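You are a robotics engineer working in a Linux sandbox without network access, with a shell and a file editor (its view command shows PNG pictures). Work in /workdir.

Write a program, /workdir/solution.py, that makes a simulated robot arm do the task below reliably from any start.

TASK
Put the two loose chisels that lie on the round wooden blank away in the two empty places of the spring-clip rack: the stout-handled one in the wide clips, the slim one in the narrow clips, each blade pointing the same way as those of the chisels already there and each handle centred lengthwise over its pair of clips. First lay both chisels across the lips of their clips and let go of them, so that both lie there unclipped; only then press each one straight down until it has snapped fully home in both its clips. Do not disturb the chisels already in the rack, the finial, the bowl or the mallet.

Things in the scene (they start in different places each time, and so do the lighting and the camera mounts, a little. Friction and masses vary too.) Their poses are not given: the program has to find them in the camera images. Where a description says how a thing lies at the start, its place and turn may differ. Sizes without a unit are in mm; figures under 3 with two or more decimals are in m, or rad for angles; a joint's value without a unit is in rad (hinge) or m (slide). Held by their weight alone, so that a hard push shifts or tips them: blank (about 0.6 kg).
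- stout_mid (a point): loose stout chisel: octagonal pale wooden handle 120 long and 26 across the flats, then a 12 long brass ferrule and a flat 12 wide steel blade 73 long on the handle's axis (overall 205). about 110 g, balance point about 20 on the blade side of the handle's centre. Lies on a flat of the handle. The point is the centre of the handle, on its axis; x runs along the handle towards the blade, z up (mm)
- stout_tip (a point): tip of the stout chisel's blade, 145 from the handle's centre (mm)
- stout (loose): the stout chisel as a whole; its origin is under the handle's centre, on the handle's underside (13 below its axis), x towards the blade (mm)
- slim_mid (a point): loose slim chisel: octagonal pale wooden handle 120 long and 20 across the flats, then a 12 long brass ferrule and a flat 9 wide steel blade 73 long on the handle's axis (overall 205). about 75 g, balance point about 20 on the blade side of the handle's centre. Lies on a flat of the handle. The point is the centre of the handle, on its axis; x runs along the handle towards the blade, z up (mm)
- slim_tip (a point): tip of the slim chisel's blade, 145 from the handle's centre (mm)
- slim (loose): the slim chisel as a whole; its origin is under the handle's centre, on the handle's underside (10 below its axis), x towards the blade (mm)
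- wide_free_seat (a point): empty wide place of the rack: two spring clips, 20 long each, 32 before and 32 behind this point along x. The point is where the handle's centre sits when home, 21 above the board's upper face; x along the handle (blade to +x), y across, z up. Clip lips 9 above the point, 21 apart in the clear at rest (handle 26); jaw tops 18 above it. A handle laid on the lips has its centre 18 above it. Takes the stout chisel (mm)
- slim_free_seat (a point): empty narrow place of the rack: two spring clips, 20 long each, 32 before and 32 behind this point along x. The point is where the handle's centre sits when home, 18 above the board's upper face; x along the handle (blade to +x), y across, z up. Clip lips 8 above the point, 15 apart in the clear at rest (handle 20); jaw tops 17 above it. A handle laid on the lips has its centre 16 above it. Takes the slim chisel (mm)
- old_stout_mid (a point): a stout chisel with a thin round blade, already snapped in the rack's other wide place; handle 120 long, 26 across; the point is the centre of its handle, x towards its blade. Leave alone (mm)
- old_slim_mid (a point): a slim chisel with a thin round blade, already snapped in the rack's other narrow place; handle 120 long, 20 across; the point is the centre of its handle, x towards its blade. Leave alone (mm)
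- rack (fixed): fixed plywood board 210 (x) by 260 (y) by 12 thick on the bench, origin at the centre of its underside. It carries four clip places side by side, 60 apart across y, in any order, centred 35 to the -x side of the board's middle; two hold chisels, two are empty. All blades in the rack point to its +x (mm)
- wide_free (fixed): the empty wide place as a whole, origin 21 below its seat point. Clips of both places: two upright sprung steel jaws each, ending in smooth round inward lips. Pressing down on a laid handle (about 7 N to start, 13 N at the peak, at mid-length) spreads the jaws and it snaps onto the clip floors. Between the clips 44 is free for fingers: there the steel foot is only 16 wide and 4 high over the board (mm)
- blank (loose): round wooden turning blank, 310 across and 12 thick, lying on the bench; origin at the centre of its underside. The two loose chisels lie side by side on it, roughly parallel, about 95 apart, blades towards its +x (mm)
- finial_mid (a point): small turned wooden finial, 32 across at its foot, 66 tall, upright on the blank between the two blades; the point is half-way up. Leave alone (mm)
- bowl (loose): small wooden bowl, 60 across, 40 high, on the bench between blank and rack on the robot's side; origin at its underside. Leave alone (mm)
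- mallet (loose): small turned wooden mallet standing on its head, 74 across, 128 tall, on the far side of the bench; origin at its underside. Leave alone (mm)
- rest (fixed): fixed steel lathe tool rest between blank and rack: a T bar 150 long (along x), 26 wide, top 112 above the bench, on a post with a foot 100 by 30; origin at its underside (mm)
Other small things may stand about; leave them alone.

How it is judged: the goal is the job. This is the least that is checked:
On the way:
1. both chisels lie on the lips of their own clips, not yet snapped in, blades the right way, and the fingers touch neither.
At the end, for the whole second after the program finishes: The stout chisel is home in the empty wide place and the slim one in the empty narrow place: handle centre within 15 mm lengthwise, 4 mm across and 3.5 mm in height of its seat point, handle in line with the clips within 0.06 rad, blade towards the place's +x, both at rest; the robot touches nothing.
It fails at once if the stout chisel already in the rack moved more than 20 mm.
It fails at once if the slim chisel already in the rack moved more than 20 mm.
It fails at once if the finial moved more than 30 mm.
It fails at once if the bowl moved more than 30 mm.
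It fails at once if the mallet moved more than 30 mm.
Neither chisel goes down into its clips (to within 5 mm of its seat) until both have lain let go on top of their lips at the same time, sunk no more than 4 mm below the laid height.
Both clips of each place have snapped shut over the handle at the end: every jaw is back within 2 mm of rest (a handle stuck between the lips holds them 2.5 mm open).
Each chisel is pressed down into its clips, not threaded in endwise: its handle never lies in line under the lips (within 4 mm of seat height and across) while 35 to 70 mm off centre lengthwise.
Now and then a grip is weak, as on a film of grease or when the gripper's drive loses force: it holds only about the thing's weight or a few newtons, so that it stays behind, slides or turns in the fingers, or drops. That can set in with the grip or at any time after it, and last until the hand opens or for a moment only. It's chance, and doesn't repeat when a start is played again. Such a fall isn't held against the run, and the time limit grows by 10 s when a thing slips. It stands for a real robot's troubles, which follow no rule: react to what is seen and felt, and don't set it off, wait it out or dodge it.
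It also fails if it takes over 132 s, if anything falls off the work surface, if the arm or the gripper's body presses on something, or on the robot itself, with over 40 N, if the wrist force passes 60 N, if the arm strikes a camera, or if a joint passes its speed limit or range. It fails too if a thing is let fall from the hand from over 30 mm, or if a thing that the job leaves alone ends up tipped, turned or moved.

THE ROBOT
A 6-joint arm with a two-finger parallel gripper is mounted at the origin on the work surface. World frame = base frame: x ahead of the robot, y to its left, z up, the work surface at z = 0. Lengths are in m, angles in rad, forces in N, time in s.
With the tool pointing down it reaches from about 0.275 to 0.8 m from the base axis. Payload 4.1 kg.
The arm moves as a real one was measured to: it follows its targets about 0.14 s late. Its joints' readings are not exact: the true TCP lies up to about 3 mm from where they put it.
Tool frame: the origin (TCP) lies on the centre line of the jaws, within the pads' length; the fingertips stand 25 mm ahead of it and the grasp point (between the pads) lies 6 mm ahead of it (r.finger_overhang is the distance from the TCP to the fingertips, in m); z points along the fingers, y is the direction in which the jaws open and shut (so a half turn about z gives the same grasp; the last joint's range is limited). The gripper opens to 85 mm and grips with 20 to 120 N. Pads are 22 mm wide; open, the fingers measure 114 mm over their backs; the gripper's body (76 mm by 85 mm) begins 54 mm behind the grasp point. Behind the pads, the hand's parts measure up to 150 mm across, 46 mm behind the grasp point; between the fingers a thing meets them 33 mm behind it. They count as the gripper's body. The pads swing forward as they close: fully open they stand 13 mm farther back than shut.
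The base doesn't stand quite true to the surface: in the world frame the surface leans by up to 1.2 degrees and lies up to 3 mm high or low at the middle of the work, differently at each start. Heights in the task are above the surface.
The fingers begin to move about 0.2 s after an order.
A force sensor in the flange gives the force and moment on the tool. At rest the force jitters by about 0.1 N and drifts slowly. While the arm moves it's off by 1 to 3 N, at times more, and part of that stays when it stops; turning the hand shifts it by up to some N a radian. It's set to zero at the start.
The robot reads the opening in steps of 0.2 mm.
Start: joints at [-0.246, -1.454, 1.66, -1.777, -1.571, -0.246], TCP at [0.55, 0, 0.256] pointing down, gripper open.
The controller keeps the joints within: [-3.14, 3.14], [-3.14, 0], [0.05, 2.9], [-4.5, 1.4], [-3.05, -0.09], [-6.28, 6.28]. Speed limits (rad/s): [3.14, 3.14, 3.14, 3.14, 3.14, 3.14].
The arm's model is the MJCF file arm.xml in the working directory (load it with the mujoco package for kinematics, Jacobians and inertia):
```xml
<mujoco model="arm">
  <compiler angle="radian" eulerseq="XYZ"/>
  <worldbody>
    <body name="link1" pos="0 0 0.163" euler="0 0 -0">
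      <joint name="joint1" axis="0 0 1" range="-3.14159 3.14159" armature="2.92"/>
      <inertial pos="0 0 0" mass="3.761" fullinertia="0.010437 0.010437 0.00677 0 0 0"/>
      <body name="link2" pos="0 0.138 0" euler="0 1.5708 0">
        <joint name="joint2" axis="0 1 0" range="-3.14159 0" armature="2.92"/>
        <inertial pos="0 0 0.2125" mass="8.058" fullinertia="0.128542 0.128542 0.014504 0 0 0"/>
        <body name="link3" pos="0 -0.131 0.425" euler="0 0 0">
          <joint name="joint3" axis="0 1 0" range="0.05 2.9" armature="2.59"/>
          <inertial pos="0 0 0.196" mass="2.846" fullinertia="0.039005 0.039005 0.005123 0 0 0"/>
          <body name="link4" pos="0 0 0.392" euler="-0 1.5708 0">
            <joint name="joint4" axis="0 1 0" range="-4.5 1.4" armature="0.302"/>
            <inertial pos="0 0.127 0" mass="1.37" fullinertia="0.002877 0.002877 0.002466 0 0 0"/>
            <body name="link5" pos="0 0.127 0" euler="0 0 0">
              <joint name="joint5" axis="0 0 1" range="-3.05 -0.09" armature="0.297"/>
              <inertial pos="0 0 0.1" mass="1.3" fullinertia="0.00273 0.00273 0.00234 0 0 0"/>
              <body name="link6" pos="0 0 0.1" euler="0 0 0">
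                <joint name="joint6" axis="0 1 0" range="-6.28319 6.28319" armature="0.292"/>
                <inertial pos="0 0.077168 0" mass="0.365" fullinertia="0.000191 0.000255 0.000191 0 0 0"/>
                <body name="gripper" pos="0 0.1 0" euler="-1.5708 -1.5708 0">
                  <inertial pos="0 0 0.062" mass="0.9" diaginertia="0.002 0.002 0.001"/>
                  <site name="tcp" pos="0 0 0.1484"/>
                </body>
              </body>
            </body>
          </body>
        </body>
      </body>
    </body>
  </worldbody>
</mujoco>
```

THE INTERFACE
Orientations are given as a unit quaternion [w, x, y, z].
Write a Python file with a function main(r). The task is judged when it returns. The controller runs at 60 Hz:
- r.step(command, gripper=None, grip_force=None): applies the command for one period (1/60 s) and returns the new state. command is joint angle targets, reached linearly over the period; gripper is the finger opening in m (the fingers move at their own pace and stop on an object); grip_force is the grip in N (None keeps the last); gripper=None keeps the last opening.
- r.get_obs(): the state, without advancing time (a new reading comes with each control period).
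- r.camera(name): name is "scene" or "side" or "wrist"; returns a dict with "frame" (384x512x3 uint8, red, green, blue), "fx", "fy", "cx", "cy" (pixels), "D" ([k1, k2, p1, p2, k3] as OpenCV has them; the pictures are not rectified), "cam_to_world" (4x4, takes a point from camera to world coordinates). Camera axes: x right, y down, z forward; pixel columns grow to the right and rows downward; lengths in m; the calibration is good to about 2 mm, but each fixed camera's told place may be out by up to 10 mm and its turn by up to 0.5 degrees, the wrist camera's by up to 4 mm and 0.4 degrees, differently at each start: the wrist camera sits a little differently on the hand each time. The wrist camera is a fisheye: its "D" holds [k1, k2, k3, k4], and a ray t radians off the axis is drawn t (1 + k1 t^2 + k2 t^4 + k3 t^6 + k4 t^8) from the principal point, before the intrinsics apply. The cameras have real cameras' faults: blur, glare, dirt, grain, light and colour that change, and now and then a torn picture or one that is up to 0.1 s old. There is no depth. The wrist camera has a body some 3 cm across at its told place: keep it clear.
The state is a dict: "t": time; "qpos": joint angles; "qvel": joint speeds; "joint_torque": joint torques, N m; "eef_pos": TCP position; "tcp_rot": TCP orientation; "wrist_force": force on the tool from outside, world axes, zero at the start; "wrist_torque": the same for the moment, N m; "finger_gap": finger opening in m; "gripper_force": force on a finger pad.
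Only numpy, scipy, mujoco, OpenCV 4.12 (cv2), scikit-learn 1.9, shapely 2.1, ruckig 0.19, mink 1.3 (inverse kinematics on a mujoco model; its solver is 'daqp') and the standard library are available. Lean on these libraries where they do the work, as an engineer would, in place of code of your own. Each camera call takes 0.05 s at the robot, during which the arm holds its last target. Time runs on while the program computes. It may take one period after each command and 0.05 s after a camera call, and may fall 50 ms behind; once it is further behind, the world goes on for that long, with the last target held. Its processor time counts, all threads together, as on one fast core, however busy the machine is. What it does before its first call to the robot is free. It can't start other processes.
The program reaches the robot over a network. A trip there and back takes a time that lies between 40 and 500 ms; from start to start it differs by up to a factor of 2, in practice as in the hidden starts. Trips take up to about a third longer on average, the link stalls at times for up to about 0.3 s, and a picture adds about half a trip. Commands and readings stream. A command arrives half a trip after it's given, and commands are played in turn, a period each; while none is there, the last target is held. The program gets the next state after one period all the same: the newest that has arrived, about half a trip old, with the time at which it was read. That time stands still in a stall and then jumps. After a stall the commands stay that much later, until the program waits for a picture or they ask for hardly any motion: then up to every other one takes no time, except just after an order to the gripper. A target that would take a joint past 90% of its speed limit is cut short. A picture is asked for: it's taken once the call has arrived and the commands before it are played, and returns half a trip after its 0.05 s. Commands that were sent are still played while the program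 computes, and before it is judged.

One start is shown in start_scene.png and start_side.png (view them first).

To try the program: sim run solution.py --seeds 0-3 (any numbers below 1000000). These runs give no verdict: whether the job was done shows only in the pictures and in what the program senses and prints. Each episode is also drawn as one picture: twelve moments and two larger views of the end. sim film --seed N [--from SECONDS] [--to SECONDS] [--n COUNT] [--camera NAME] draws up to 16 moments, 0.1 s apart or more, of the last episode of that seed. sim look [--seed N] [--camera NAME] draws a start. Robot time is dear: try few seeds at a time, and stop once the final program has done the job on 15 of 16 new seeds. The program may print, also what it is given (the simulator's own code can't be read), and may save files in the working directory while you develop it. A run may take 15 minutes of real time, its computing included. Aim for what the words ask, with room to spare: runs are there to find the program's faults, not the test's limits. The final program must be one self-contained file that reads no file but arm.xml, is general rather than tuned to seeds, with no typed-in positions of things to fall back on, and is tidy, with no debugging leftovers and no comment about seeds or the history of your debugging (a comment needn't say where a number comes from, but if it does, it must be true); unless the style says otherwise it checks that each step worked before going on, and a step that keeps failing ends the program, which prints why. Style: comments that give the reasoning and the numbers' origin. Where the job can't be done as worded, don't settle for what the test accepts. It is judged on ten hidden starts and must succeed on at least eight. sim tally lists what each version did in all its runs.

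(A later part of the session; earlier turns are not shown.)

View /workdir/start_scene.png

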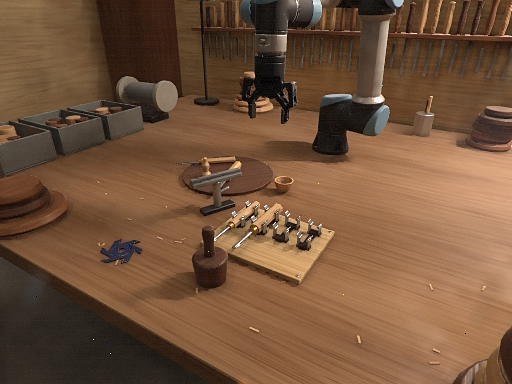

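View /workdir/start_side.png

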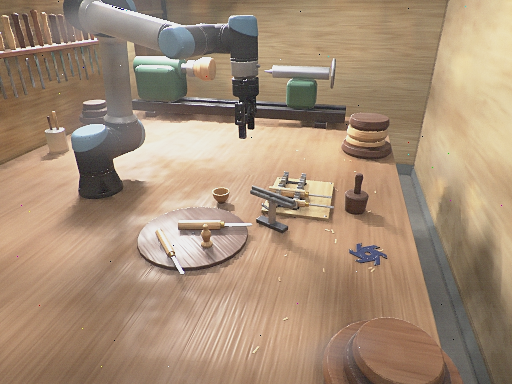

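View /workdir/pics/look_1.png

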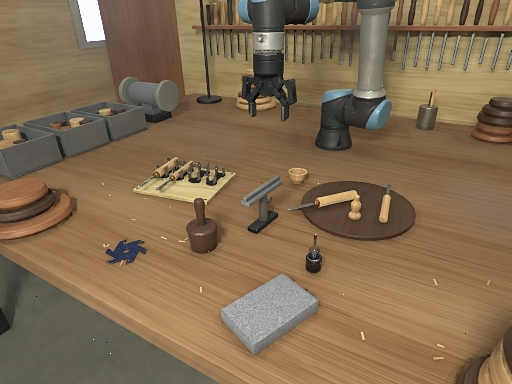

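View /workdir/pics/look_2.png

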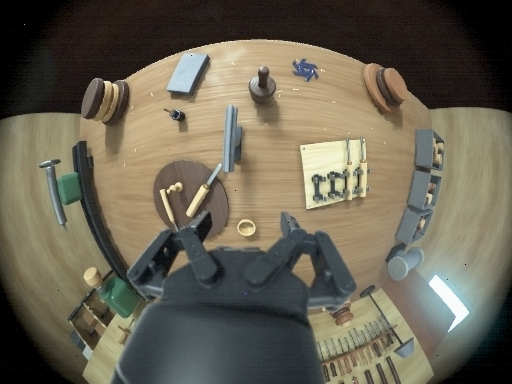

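```bash
cd /workdir; for s in 2 3 4 5 6 7 8 9 10; do sim look --seed $s --camera wrist; done; ls pics
```

```text
picture: /workdir/pics/look_3.png
picture: /workdir/pics/look_4.png
picture: /workdir/pics/look_5.png
picture: /workdir/pics/look_6.png
picture: /workdir/pics/look_7.png
picture: /workdir/pics/look_8.png
picture: /workdir/pics/look_9.png
picture: /workdir/pics/look_10.png
picture: /workdir/pics/look_11.png
look_1.png
look_10.png
look_11.png
look_2.png
look_3.png
look_4.png
look_5.png
look_6.png
look_7.png
look_8.png
look_9.png
```

```bash
cd /workdir; python -c "
import cv2,numpy as np
im=[cv2.resize(cv2.imread(f'pics/look_{i}.png')[40:280,96:416],None,fx=2,fy=2,interpolation=cv2.INTER_CUBIC) for i in range(3,12)]
cv2.imwrite('m.png',np.vstack([np.hstack(im[i:i+3]) for i in (0,3,6)]))"
```

View /workdir/m.png

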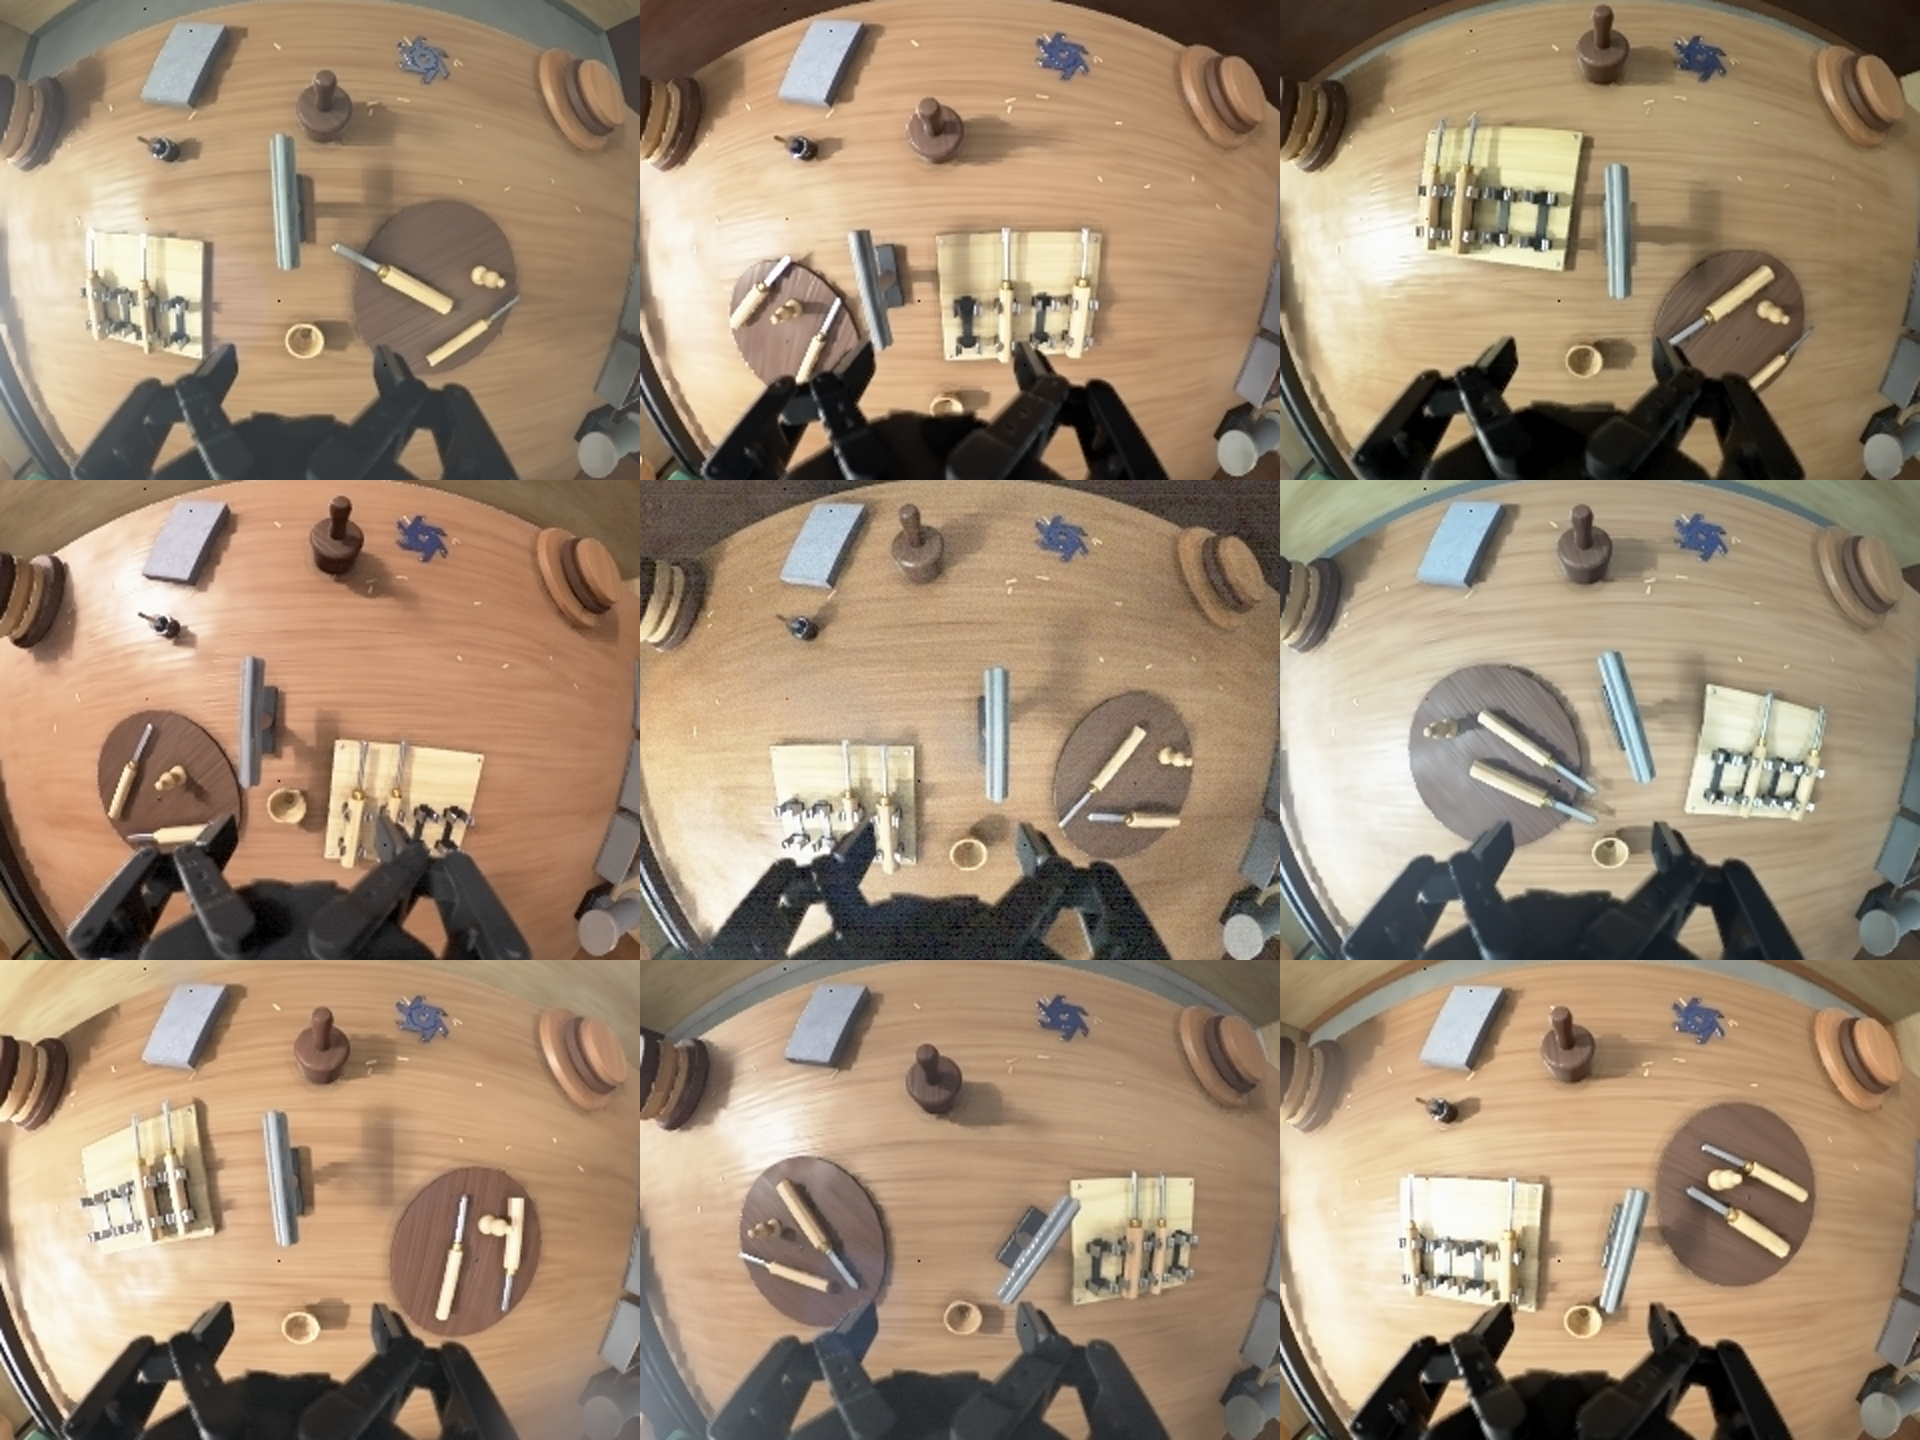

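```bash
cd /workdir; cat > lib0.py <<'E'
import numpy as np, cv2, mujoco
from scipy.spatial.transform import Rotation as Rot
class Cam:
    def __init__(s,c):
        s.c=c; s.img=c['frame']; s.T=np.array(c['cam_to_world']); s.D=np.array(c['D'])
    def proj(s,P,T=None):
        T=s.T if T is None else T
        p=(P-T[:3,3])@T[:3,:3]; c=s.c
        r=np.hypot(p[...,0],p[...,1])+1e-12; t=np.arctan2(r,p[...,2]); t2=t*t
        k=t*(1+t2*(s.D[0]+t2*(s.D[1]+t2*(s.D[2]+t2*s.D[3]))))/r
        return np.stack([c['fx']*k*p[...,0]+c['cx'],c['fy']*k*p[...,1]+c['cy']],-1)
    def ortho(s,cx,cy,hx,hy,z,res):
        xs=cx+hx-np.arange(int(2*hx/res))*res; ys=cy+hy-np.arange(int(2*hy/res))*res
        X,Y=np.meshgrid(xs,ys,indexing='ij'); uv=s.proj(np.stack([X,Y,X*0+z],-1)).astype('f4')
        return cv2.remap(s.img,uv[...,0],uv[...,1],cv2.INTER_CUBIC)
E
python -c "
from lib0 import *
import pickle,glob
d=pickle.load(open(glob.glob('data/c0*')[0],'rb'))
c=Cam(d['wrist'])
o=c.ortho(.55,0,.35,.55,.012,.001)
cv2.imwrite('m.png',o[...,::-1])"
mkdir -p looks; for s in $(seq 0 59); do f=$(sim look --seed $s --camera wrist | cut -d' ' -f2); mv $f looks/w$s.png; done
```

View /workdir/m.png

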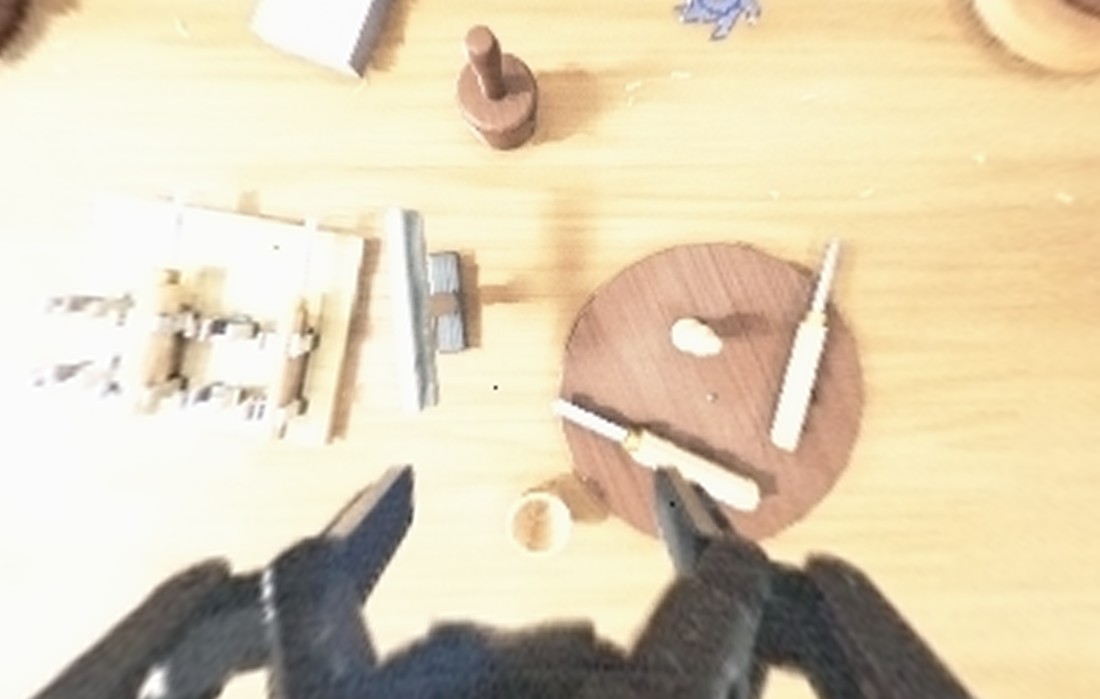

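```bash
cd /workdir; python -c "
from lib0 import *
import pickle,glob
d=pickle.load(open(glob.glob('data/c0*')[0],'rb'))
for k in (0,1):
  ims=[]
  for s in range(30*k,30*k+30):
    c=dict(d['wrist']); c['frame']=cv2.imread(f'looks/w{s}.png')
    o=Cam(c).ortho(.58,0,.33,.55,.012,.00275); cv2.putText(o,str(s),(5,20),0,.7,(0,0,255),2); ims.append(o)
  cv2.imwrite(f'm{k}.png',np.vstack([np.hstack(ims[i:i+5]) for i in range(0,30,5)]))"
```

View /workdir/m0.png

View /workdir/m1.png

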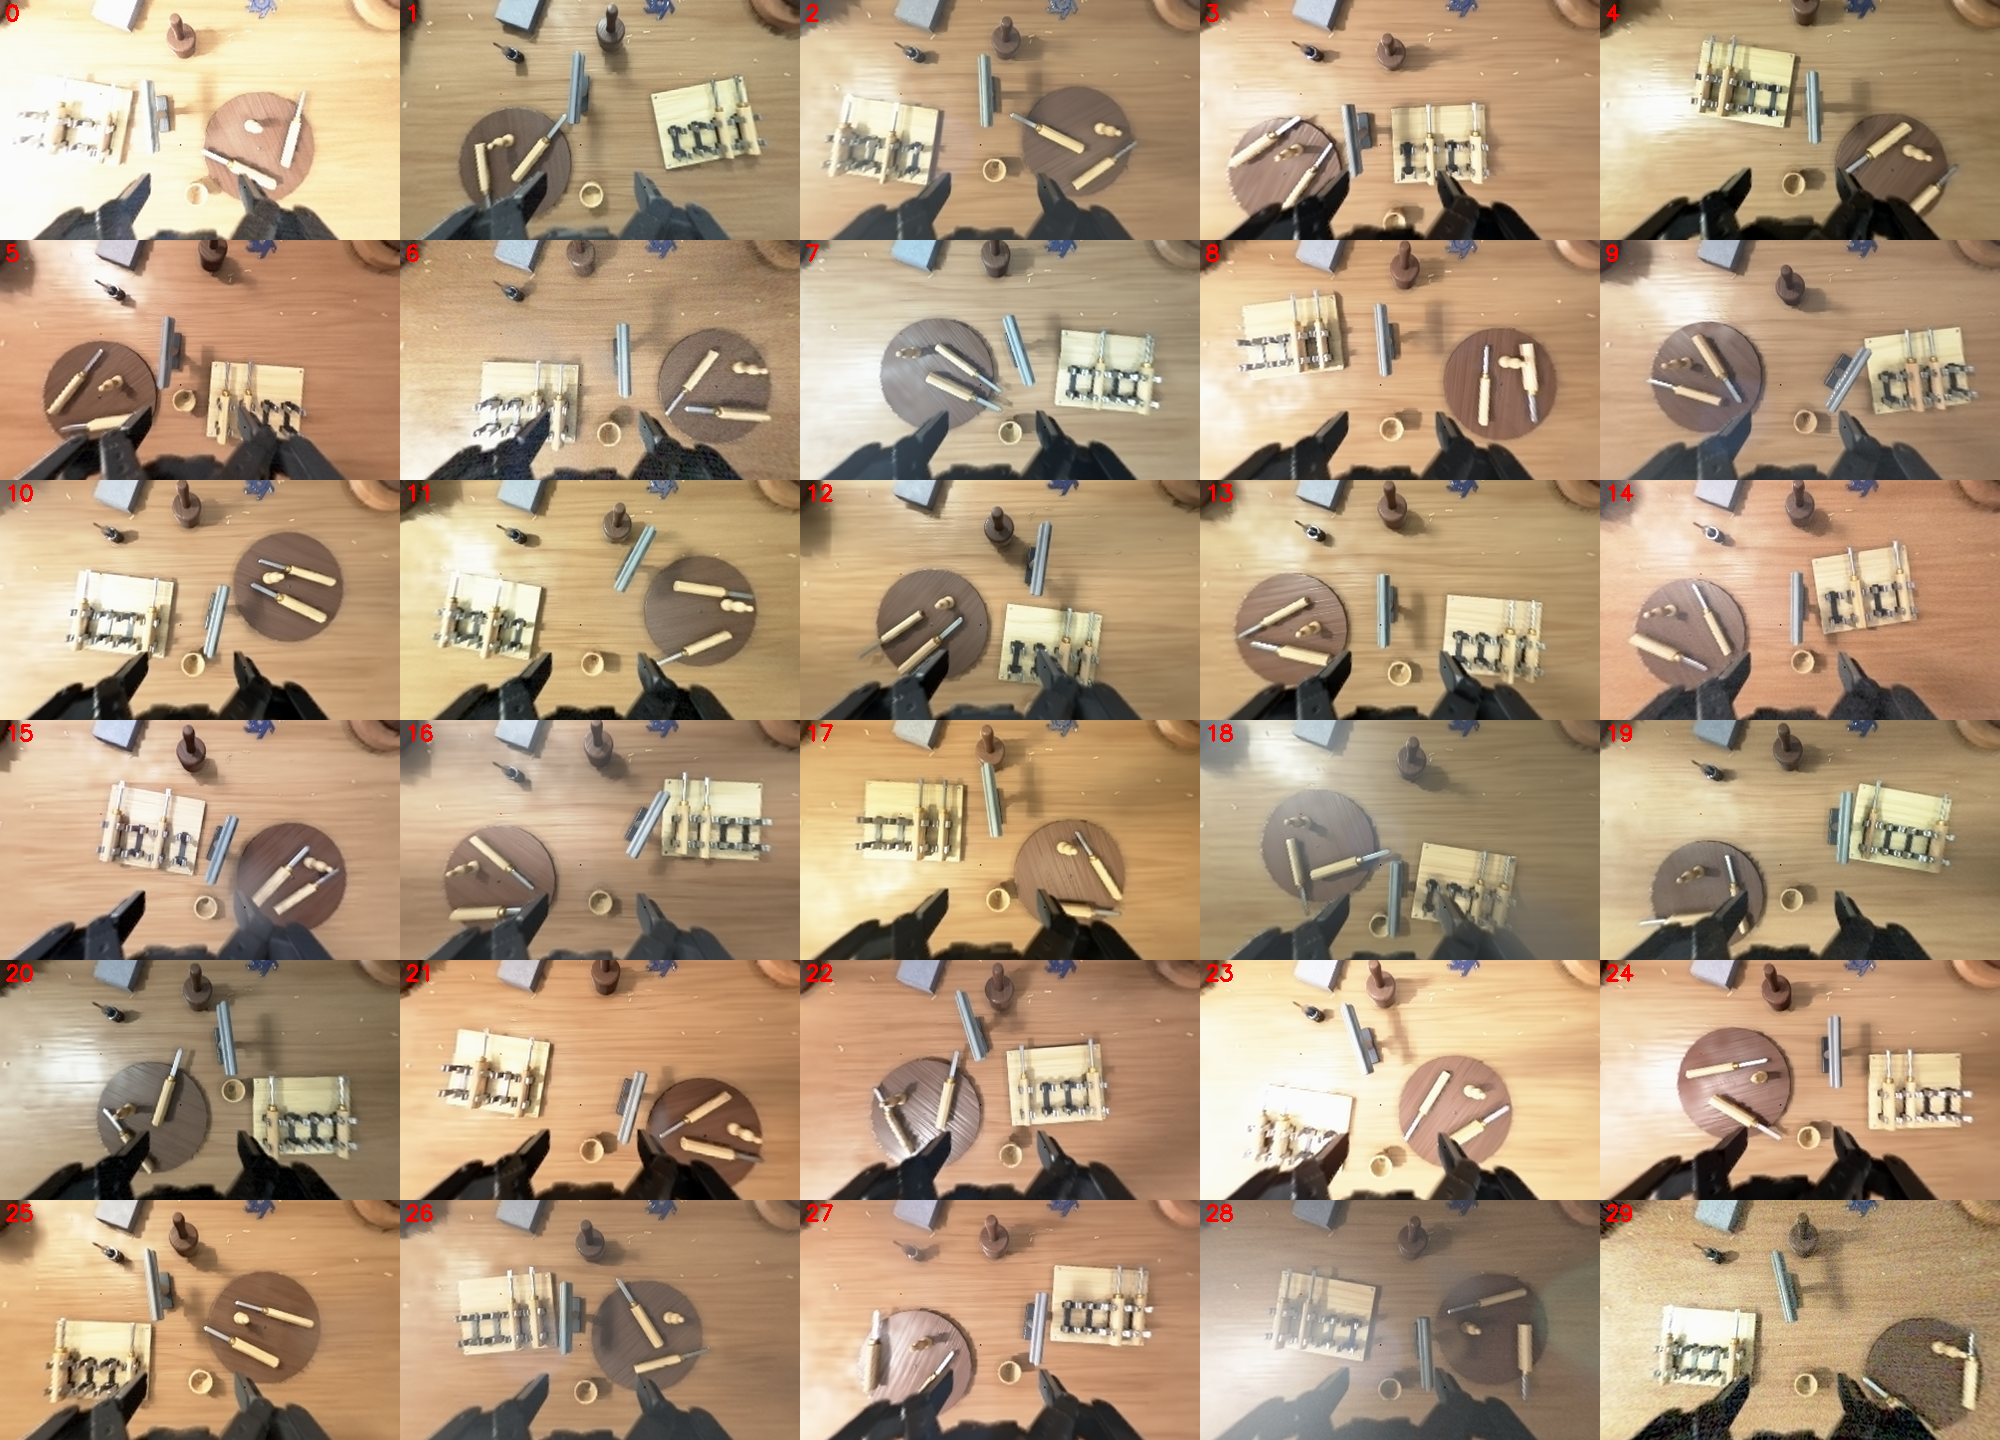

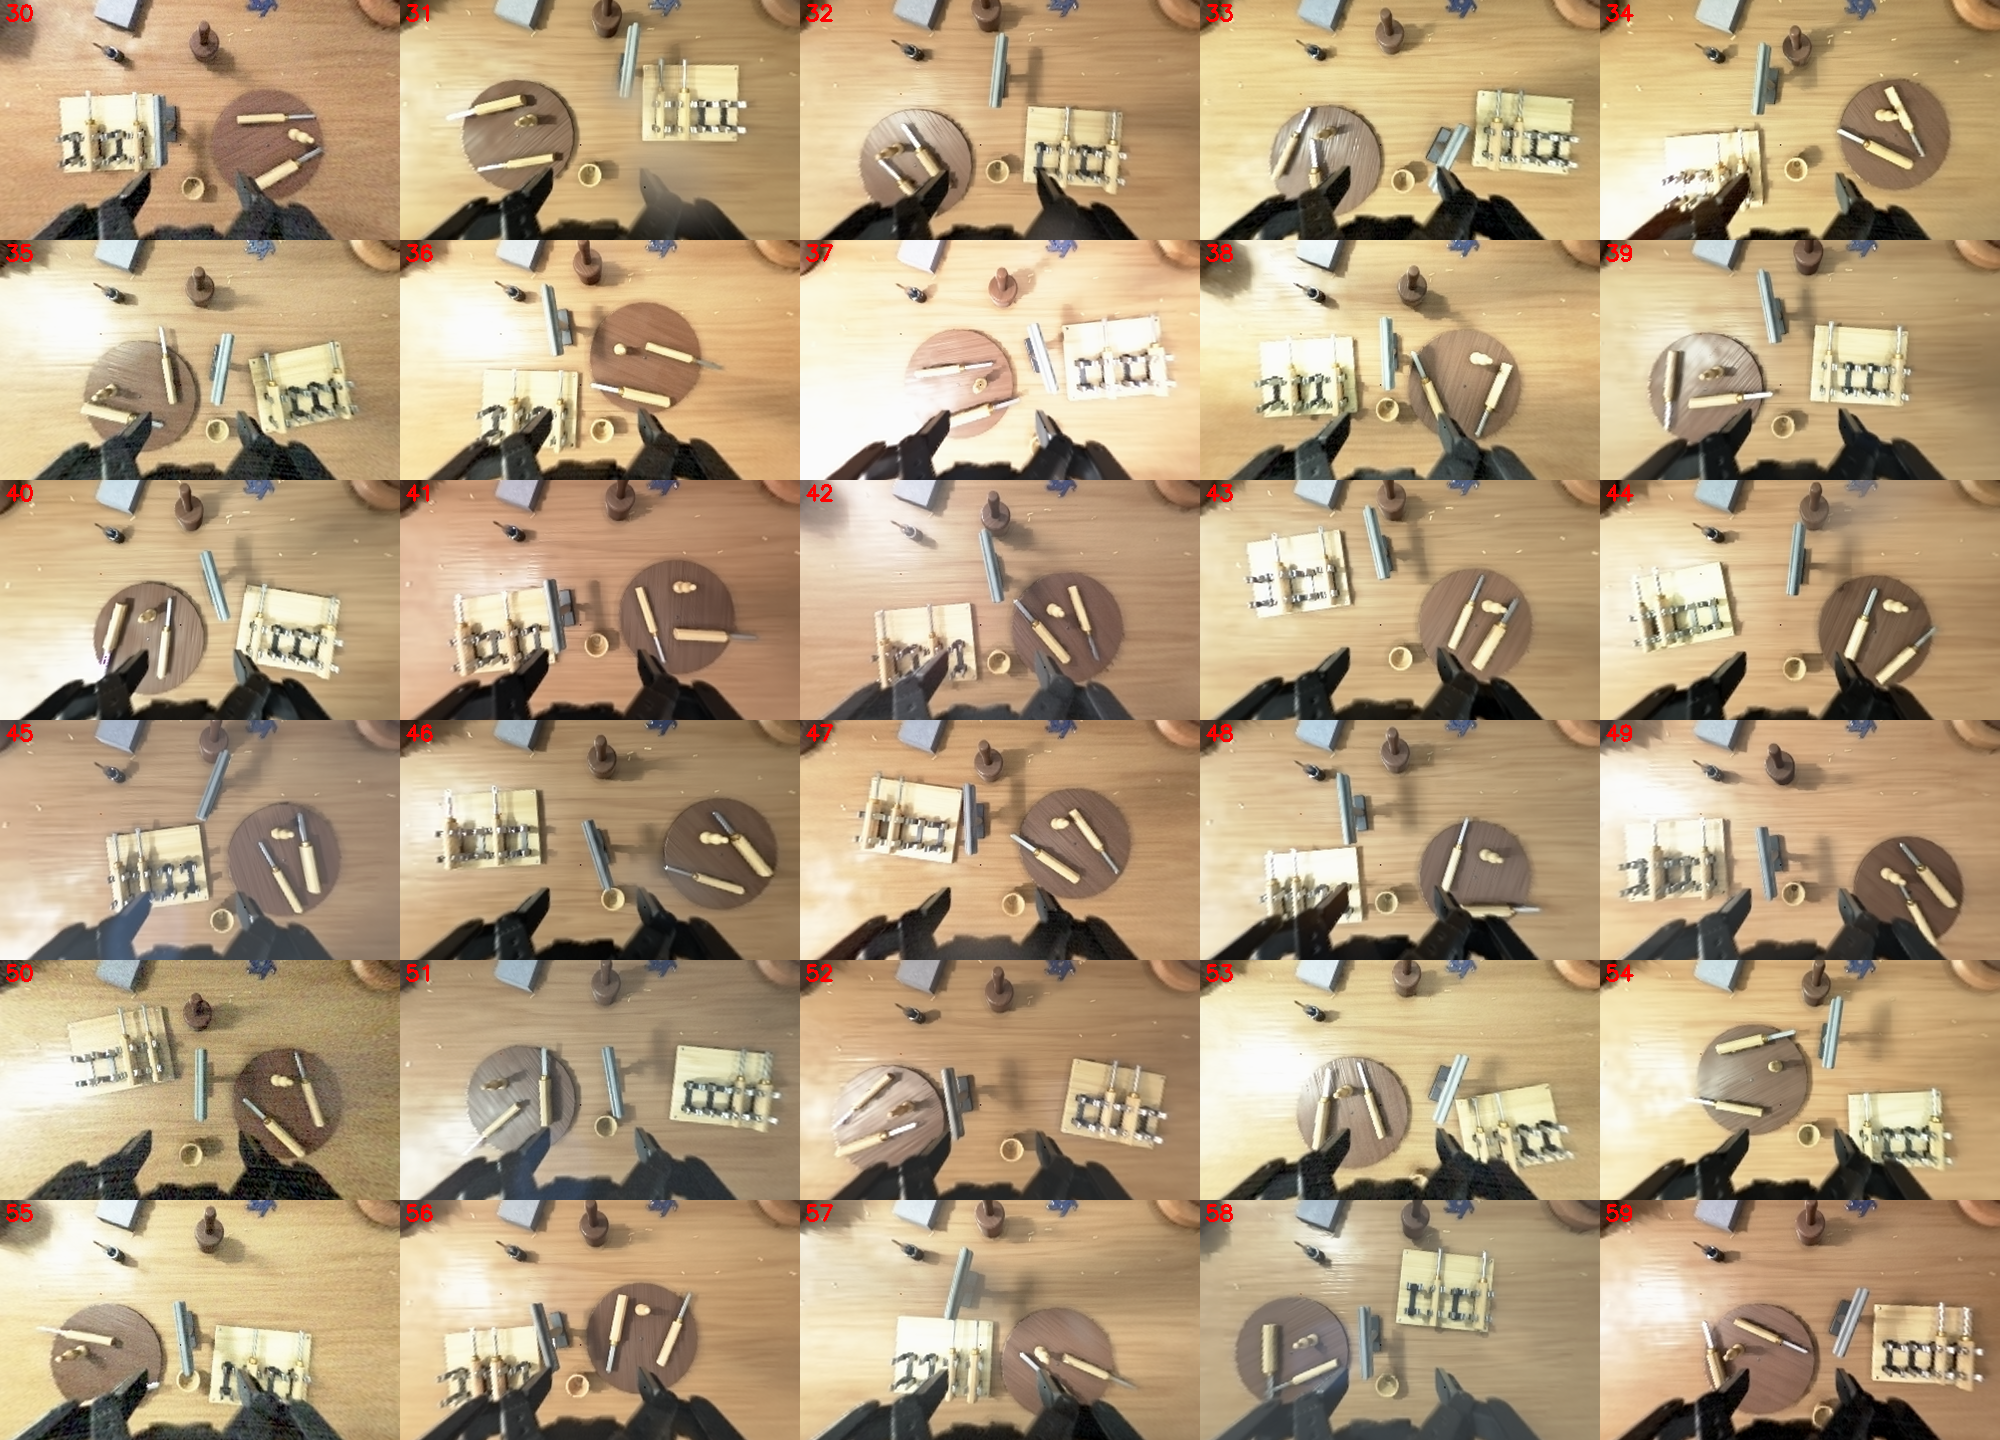

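```bash
cd /workdir; cat > coarse.py <<'E'
from lib0 import *
RES=.004
def grid(c,z,x0=.2,x1=.92,y=.6):
    X,Y=np.meshgrid(np.arange(x0,x1,RES/2),np.arange(-y,y,RES/2),indexing='ij')
    uv=c.proj(np.stack([X,Y,X*0+z],-1)).astype('f4')
    o=cv2.remap(c.img,uv[...,0],uv[...,1],cv2.INTER_LINEAR)
    return cv2.resize(o,None,fx=.5,fy=.5,interpolation=cv2.INTER_AREA).astype('f4'),np.array([x0+RES/4,-y+RES/4])
def corr(a,k): return cv2.filter2D(a,-1,k.astype('f4'),borderType=cv2.BORDER_CONSTANT)
def find(c):
    o,org=grid(c,.012)
    g=cv2.GaussianBlur(np.log(o.mean(2)+20),(0,0),1)
    gy,gx=cv2.Sobel(g,-1,1,0)/8,cv2.Sobel(g,-1,0,1)/8
    m=np.hypot(gx,gy); n=m+.015
    a=np.arange(-45,46)*RES; X,Y=np.meshgrid(a,a,indexing='ij'); R=np.hypot(X,Y)+1e-9
    w=np.exp(-.5*((R-.155)/.004)**2); w/=w.sum()
    s=corr(gx/n,w*X/R)+corr(gy/n,w*Y/R)
    i=np.unravel_index(s.argmax(),s.shape); b=org+np.array(i)*RES; sb=s.max()
    c2,s2=(gx*gx-gy*gy)/(m*m+.01**2),2*gx*gy/(m*m+.01**2)
    busy=m/(m+.03)
    best=(-9,)
    P=org+np.stack(np.indices(s.shape),-1)*RES
    ok=(np.linalg.norm(P-b,axis=-1)>.26)&(np.linalg.norm(P,axis=-1)<.85)
    for yaw in np.arange(-.6,.61,.06):
        U=X*np.cos(yaw)+Y*np.sin(yaw); V=-X*np.sin(yaw)+Y*np.cos(yaw)
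        ex=np.exp(-.5*((abs(U)-.105)/.004)**2)*(abs(V)<.13); ey=np.exp(-.5*((abs(V)-.13)/.004)**2)*(abs(U)<.105)
        k=ex/ex.sum()-ey/ey.sum()
        e=corr(c2*np.float32(np.cos(2*yaw))+s2*np.float32(np.sin(2*yaw)),k)/2
        cl=(abs(U+.04)<.048)&(abs(V)<.12); fr=(U>.035)&(U<.095)&(abs(V)<.12)|(abs(U)<.14)&(abs(V)<.18)&((abs(U)>.12)|(abs(V)>.15))
        t=e+2*corr(busy,cl/cl.sum()-fr/fr.sum())
        t[~ok]=-9
        if t.max()>best[0]: best=(t.max(),P.reshape(-1,2)[t.argmax()],yaw)
    return b,sb,best
if __name__=='__main__':
    import pickle,glob,time
    d=pickle.load(open(glob.glob('data/c0*')[0],'rb')); ims=[]
    for s in range(60):
        c=dict(d['wrist']); c['frame']=cv2.imread(f'looks/w{s}.png')[...,::-1].copy(); c=Cam(c)
        t=time.time(); b,sb,(sr,p,yaw)=find(c); print(s,b.round(3),round(sb,2),p.round(3),round(yaw,2),round(sr,2),round(time.time()-t,2))
        o=c.ortho(.58,0,.33,.55,.012,.004)[...,::-1].copy()
        px=lambda p:(int((.55-p[1])/.004),int((.91-p[0])/.004))
        cv2.circle(o,px(b),39,(0,255,0),1)
        Rz=np.array([[np.cos(yaw),-np.sin(yaw)],[np.sin(yaw),np.cos(yaw)]])
        cv2.polylines(o,[np.array([px(p+Rz@q) for q in [(.105,.13),(.105,-.13),(-.105,-.13),(-.105,.13)]])],True,(255,0,0))
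        ims.append(o)
    cv2.imwrite('m.png',np.vstack([np.hstack(ims[i:i+6]) for i in range(0,60,6)]))
E
python coarse.py
```

View /workdir/m.png

```text
0 [ 0.505 -0.159] 0.57 [0.581 0.333] -0.18 1.03 0.12
1 [0.461 0.229] 0.64 [ 0.573 -0.287] 0.18 1.57 0.11
2 [ 0.525 -0.211] 0.59 [0.521 0.313] -0.12 1.38 0.11
3 [0.437 0.301] 0.46 [ 0.517 -0.107] 0.06 1.16 0.11
4 [ 0.445 -0.251] 0.58 [0.681 0.141] -0.18 1.34 0.11
5 [0.481 0.269] 0.57 [ 0.465 -0.151] -0.06 1.15 0.11
6 [ 0.513 -0.311] 0.62 [0.469 0.197] -0.06 1.16 0.11
7 [0.545 0.169] 0.61 [ 0.549 -0.287] -0.12 1.42 0.11
8 [ 0.517 -0.275] 0.76 [0.645 0.297] 0.12 1.2 0.11
9 [0.537 0.249] 0.63 [ 0.553 -0.323] 0.12 1.35 0.11
10 [ 0.617 -0.243] 0.79 [0.541 0.201] -0.12 1.52 0.11
11 [ 0.553 -0.275] 0.76 [0.533 0.289] -0.18 1.44 0.11
12 [0.509 0.181] 0.64 [ 0.453 -0.135] -0.12 1.16 0.11
13 [0.505 0.293] 0.37 [ 0.481 -0.251] -0.06 1.44 0.11
14 [0.489 0.297] 0.34 [ 0.609 -0.175] 0.12 1.31 0.11
15 [ 0.473 -0.243] 0.59 [0.609 0.133] -0.18 1.41 0.11
16 [0.469 0.269] 0.52 [ 0.637 -0.303] -0.06 1.35 0.11
17 [ 0.489 -0.191] 0.44 [0.633 0.241] -0.06 1.35 0.11
18 [0.565 0.217] 0.48 [ 0.449 -0.175] -0.18 1.23 0.12
19 [0.433 0.249] 0.63 [ 0.613 -0.271] -0.18 1.45 0.11
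20 [0.481 0.125] 0.64 [ 0.485 -0.275] -0.0 1.25 0.11
21 [ 0.433 -0.283] 0.39 [0.601 0.281] -0.18 1.44 0.11
22 [0.493 0.197] 0.6 [ 0.565 -0.151] 0.06 1.42 0.11
23 [ 0.493 -0.151] 0.65 [0.445 0.261] -0.12 1.44 0.11
24 [0.573 0.177] 0.61 [ 0.553 -0.315] -0.0 1.36 0.11
25 [ 0.561 -0.175] 0.71 [0.469 0.257] -0.06 1.47 0.11
26 [ 0.537 -0.127] 0.66 [0.597 0.257] 0.06 1.22 0.11
27 [0.465 0.217] 0.44 [ 0.621 -0.271] -0.06 1.45 0.11
28 [ 0.557 -0.251] 0.63 [0.593 0.213] -0.18 1.11 0.11
29 [ 0.413 -0.303] 0.36 [0.505 0.241] -0.06 1.49 0.11
30 [ 0.517 -0.183] 0.61 [0.545 0.249] 0.06 1.46 0.11
31 [0.537 0.217] 0.6 [ 0.629 -0.247] -0.0 1.4 0.11
32 [0.465 0.225] 0.54 [ 0.505 -0.199] -0.06 1.23 0.11
33 [0.473 0.201] 0.54 [ 0.549 -0.339] -0.06 1.4 0.11
34 [ 0.545 -0.259] 0.77 [0.433 0.237] 0.06 1.23 0.11
35 [0.481 0.157] 0.64 [ 0.505 -0.275] 0.18 1.19 0.11
36 [ 0.585 -0.123] 0.7 [0.449 0.193] -0.06 1.26 0.11
37 [0.517 0.109] 0.55 [ 0.585 -0.311] 0.06 1.35 0.11
38 [ 0.513 -0.179] 0.57 [0.533 0.253] 0.06 1.49 0.11
39 [0.509 0.253] 0.42 [ 0.565 -0.163] -0.06 1.38 0.11
40 [0.481 0.137] 0.73 [ 0.497 -0.239] -0.18 1.38 0.11
41 [ 0.537 -0.211] 0.57 [0.493 0.257] 0.18 1.26 0.11
42 [ 0.509 -0.183] 0.54 [0.457 0.205] 0.06 1.39 0.11
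43 [ 0.513 -0.203] 0.44 [0.653 0.281] 0.12 1.44 0.11
44 [ 0.497 -0.203] 0.55 [0.561 0.313] 0.18 1.53 0.11
45 [ 0.529 -0.231] 0.59 [0.501 0.117] 0.12 1.31 0.11
46 [ 0.545 -0.323] 0.63 [0.609 0.285] 0.06 1.4 0.11
47 [ 0.573 -0.203] 0.6 [0.637 0.233] -0.12 1.42 0.11
48 [ 0.485 -0.207] 0.59 [0.445 0.229] 0.12 1.25 0.11
49 [ 0.437 -0.295] 0.55 [0.529 0.341] 0.06 1.17 0.11
50 [ 0.521 -0.235] 0.56 [0.657 0.217] 0.18 1.11 0.11
51 [0.525 0.209] 0.6 [ 0.561 -0.331] -0.12 1.62 0.11
52 [ 0.209 -0.207] 0.32 [ 0.517 -0.311] -0.18 1.47 0.11
53 [0.493 0.125] 0.6 [ 0.445 -0.303] 0.18 1.11 0.11
54 [0.585 0.125] 0.68 [ 0.441 -0.259] -0.0 1.19 0.11
55 [0.473 0.253] 0.55 [ 0.453 -0.167] -0.06 1.25 0.11
56 [ 0.533 -0.115] 0.66 [0.453 0.297] 0.06 1.08 0.11
57 [ 0.465 -0.159] 0.37 [0.477 0.157] -0.06 1.29 0.11
58 [0.489 0.289] 0.46 [ 0.661 -0.127] -0.06 1.33 0.11
59 [0.477 0.105] 0.54 [ 0.517 -0.335] -0.0 1.38 0.11
```

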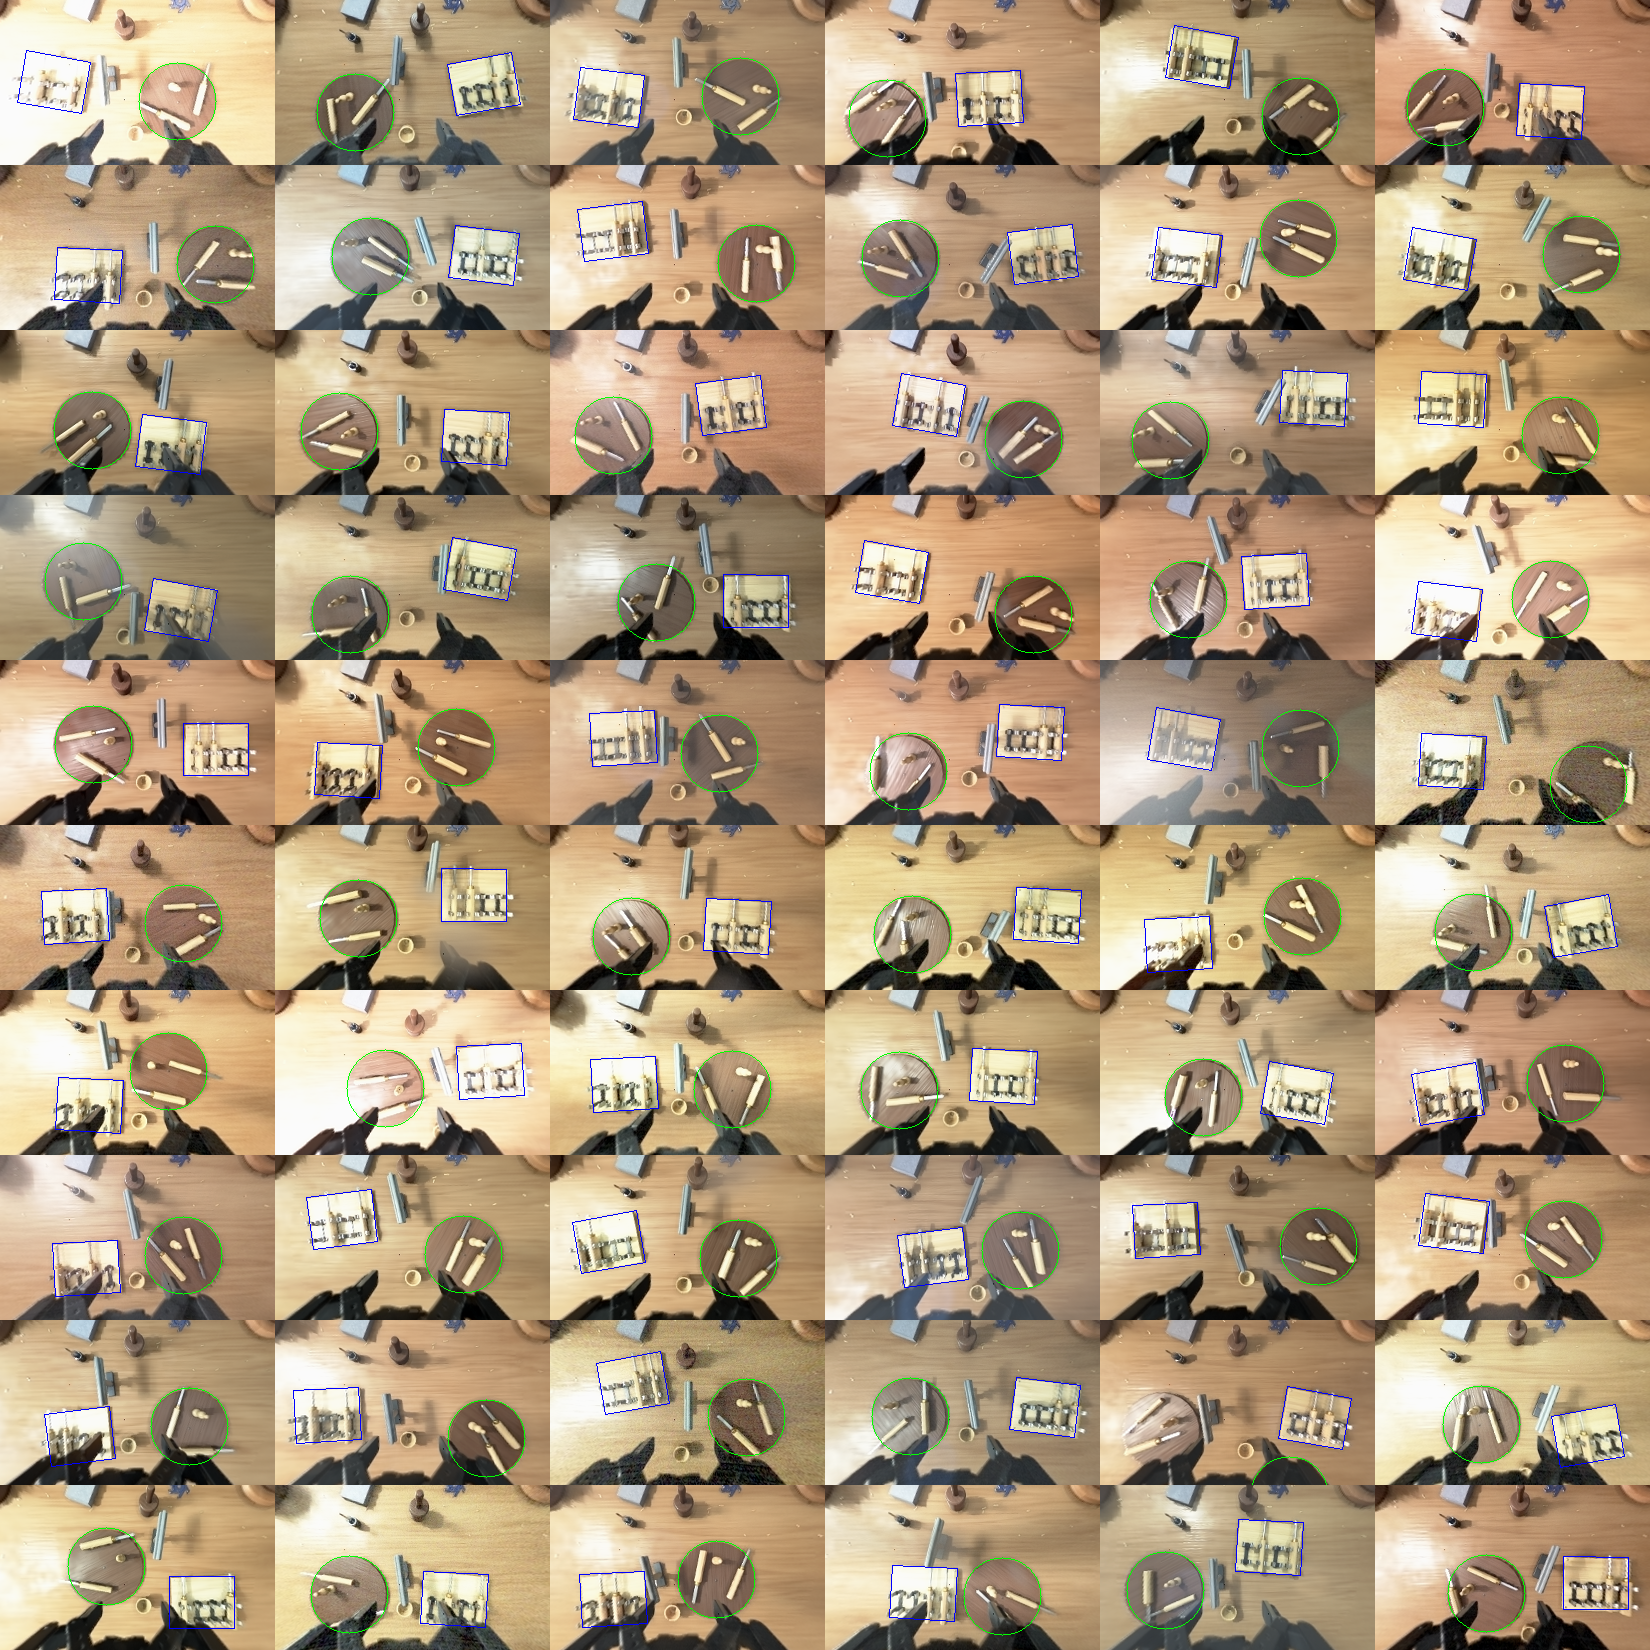

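```bash
cd /workdir; cat > arm0.py <<'E'
import numpy as np, mujoco
from scipy.spatial.transform import Rotation as Rot
DT=1/60
def down(yaw): return Rot.from_euler('z',yaw).as_matrix()@np.diag([1.,-1,-1])
class Arm:
    def __init__(s,r):
        s.m=mujoco.MjModel.from_xml_path('arm.xml'); s.d=mujoco.MjData(s.m); s.r=r
        s.o=r.get_obs(); s.q=np.array(s.o['qpos']); s.p,R=s.fk(s.q); s.yaw=np.arctan2(R[1,0],R[0,0]); s.log=[]
    def fk(s,q):
        s.d.qpos[:]=q; mujoco.mj_kinematics(s.m,s.d); return s.d.site_xpos[0].copy(),s.d.site_xmat[0].reshape(3,3).copy()
    def ik(s,p,R,q):
        J=np.zeros((6,6))
        for i in range(20):
            p0,R0=s.fk(q); E=R@R0.T
            e=np.r_[p-p0,.5*np.array([E[2,1]-E[1,2],E[0,2]-E[2,0],E[1,0]-E[0,1]])]
            if abs(e).max()<1e-6: break
            mujoco.mj_comPos(s.m,s.d); mujoco.mj_jacSite(s.m,s.d,J[:3],J[3:],0); q=q+np.linalg.solve(J,e)
        return q
    def step(s,**k):
        s.o=s.r.step(s.q,**k); o=s.o
        s.log.append(np.r_[o['t'],s.p,o['eef_pos'],o['wrist_force'],o['wrist_torque'],o['finger_gap'],o['gripper_force']])
    def wait(s,t,**k):
        for i in range(int(t/DT)): s.step(**k)
    def move(s,p,yaw=None,v=.35,T=None):
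        p=np.array(p,float); yaw=s.yaw if yaw is None else yaw; p0,y0=s.p,s.yaw
        d=np.linalg.norm(p-p0)
        T=T or max(d/v*1.5,abs(yaw-y0)/1.1,np.sqrt(d*3),.3); n=int(T/DT)+1
        for i in range(1,n+1):
            u=i/n; u=u**3*(10-15*u+6*u*u); s.p=p0+u*(p-p0); s.yaw=y0+u*(yaw-y0); s.q=s.ik(s.p,down(s.yaw),s.q); s.step()
E
cat > c1.py <<'E'
import sys; sys.path.insert(0,'/workdir')
from arm0 import *; from coarse import *
import pickle,time
def main(r):
    a=Arm(r); V=[]
    def pic(tag):
        a.wait(.3); c=r.camera('wrist'); a.step(); V.append((tag,c,r.get_obs(),a.p.copy(),a.yaw)); return Cam(c)
    c=pic('start'); b,sb,(sr,p,yaw)=find(c); print(b,p,yaw)
    def over(xy,z,yw,back=.07): 
        a.move([xy[0]-back*np.cos(yw),xy[1]-back*np.sin(yw),z],yw)
    over(b,.2,0,.09); pic('blank')
    over(b,.16,1.2,.07); pic('blank')
    over(b,.16,-1.2,.07); pic('blank')
    a.move(np.r_[a.p[:2],.2])
    s=p-.035*np.array([np.cos(yaw),np.sin(yaw)])
    over(s,.2,yaw); pic('rack')
    over(s,.11,yaw,.06); pic('rack')
    over(s,.11,yaw+1.57,.05); pic('rack')
    a.wait(.02,gripper=0.)
    over(s,.11,yaw-1.57,.05); pic('rack')
    over(s,.09,yaw,0); pic('rack')
    pickle.dump((V,np.array(a.log)),open('data/c1_%d.pkl'%int(time.time()*1000),'wb'))
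E
sim run c1.py --seeds 0-1;  sim run c1.py --seeds 28-30; ls data
```

```text
seed 0: ran (22.71 s, 0.14 s of it while the program computed)
  peaks (forces smoothed over 0.04 s; joint_speed as a share of its limit): {'wrist_N': 1.69, 'joint_speed': 0.7}
  printed:
    [ 0.505 -0.159] [0.581 0.333] -0.18000000000000038
seed 1: ran (23.52 s, 0.13 s of it while the program computed)
  peaks (forces smoothed over 0.04 s; joint_speed as a share of its limit): {'wrist_N': 1.68, 'joint_speed': 0.72}
  printed:
    [0.461 0.229] [ 0.573 -0.287] 0.17999999999999927
seed 0 drawn, picture: /workdir/pics/film_3_0.png
seed 1 drawn, picture: /workdir/pics/film_3_1.png
2 run
seed 28: ran (23.0 s, 0.13 s of it while the program computed)
  peaks (forces smoothed over 0.04 s; joint_speed as a share of its limit): {'wrist_N': 1.71, 'joint_speed': 0.69}
  printed:
    [ 0.557 -0.251] [0.593 0.213] -0.18000000000000038
seed 29: ran (22.3 s, 0.13 s of it while the program computed)
  peaks (forces smoothed over 0.04 s; joint_speed as a share of its limit): {'wrist_N': 1.69, 'joint_speed': 0.69}
  printed:
    [ 0.441 -0.347] [0.505 0.241] -0.0600000000000005
seed 30: ran (21.21 s, 0.14 s of it while the program computed)
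  peaks (forces smoothed over 0.04 s; joint_speed as a share of its limit): {'wrist_N': 1.68, 'joint_speed': 0.7}
  printed:
    [ 0.517 -0.183] [0.545 0.249] 0.05999999999999939
seed 28 drawn, picture: /workdir/pics/film_6_28.png
seed 29 drawn, picture: /workdir/pics/film_6_29.png
seed 30 drawn, picture: /workdir/pics/film_6_30.png
3 run
c0_1799221699451.pkl
c1_1799221983135.pkl
c1_1799221983618.pkl
c1_1799222008146.pkl
c1_1799222009738.pkl
c1_1799222011098.pkl
```

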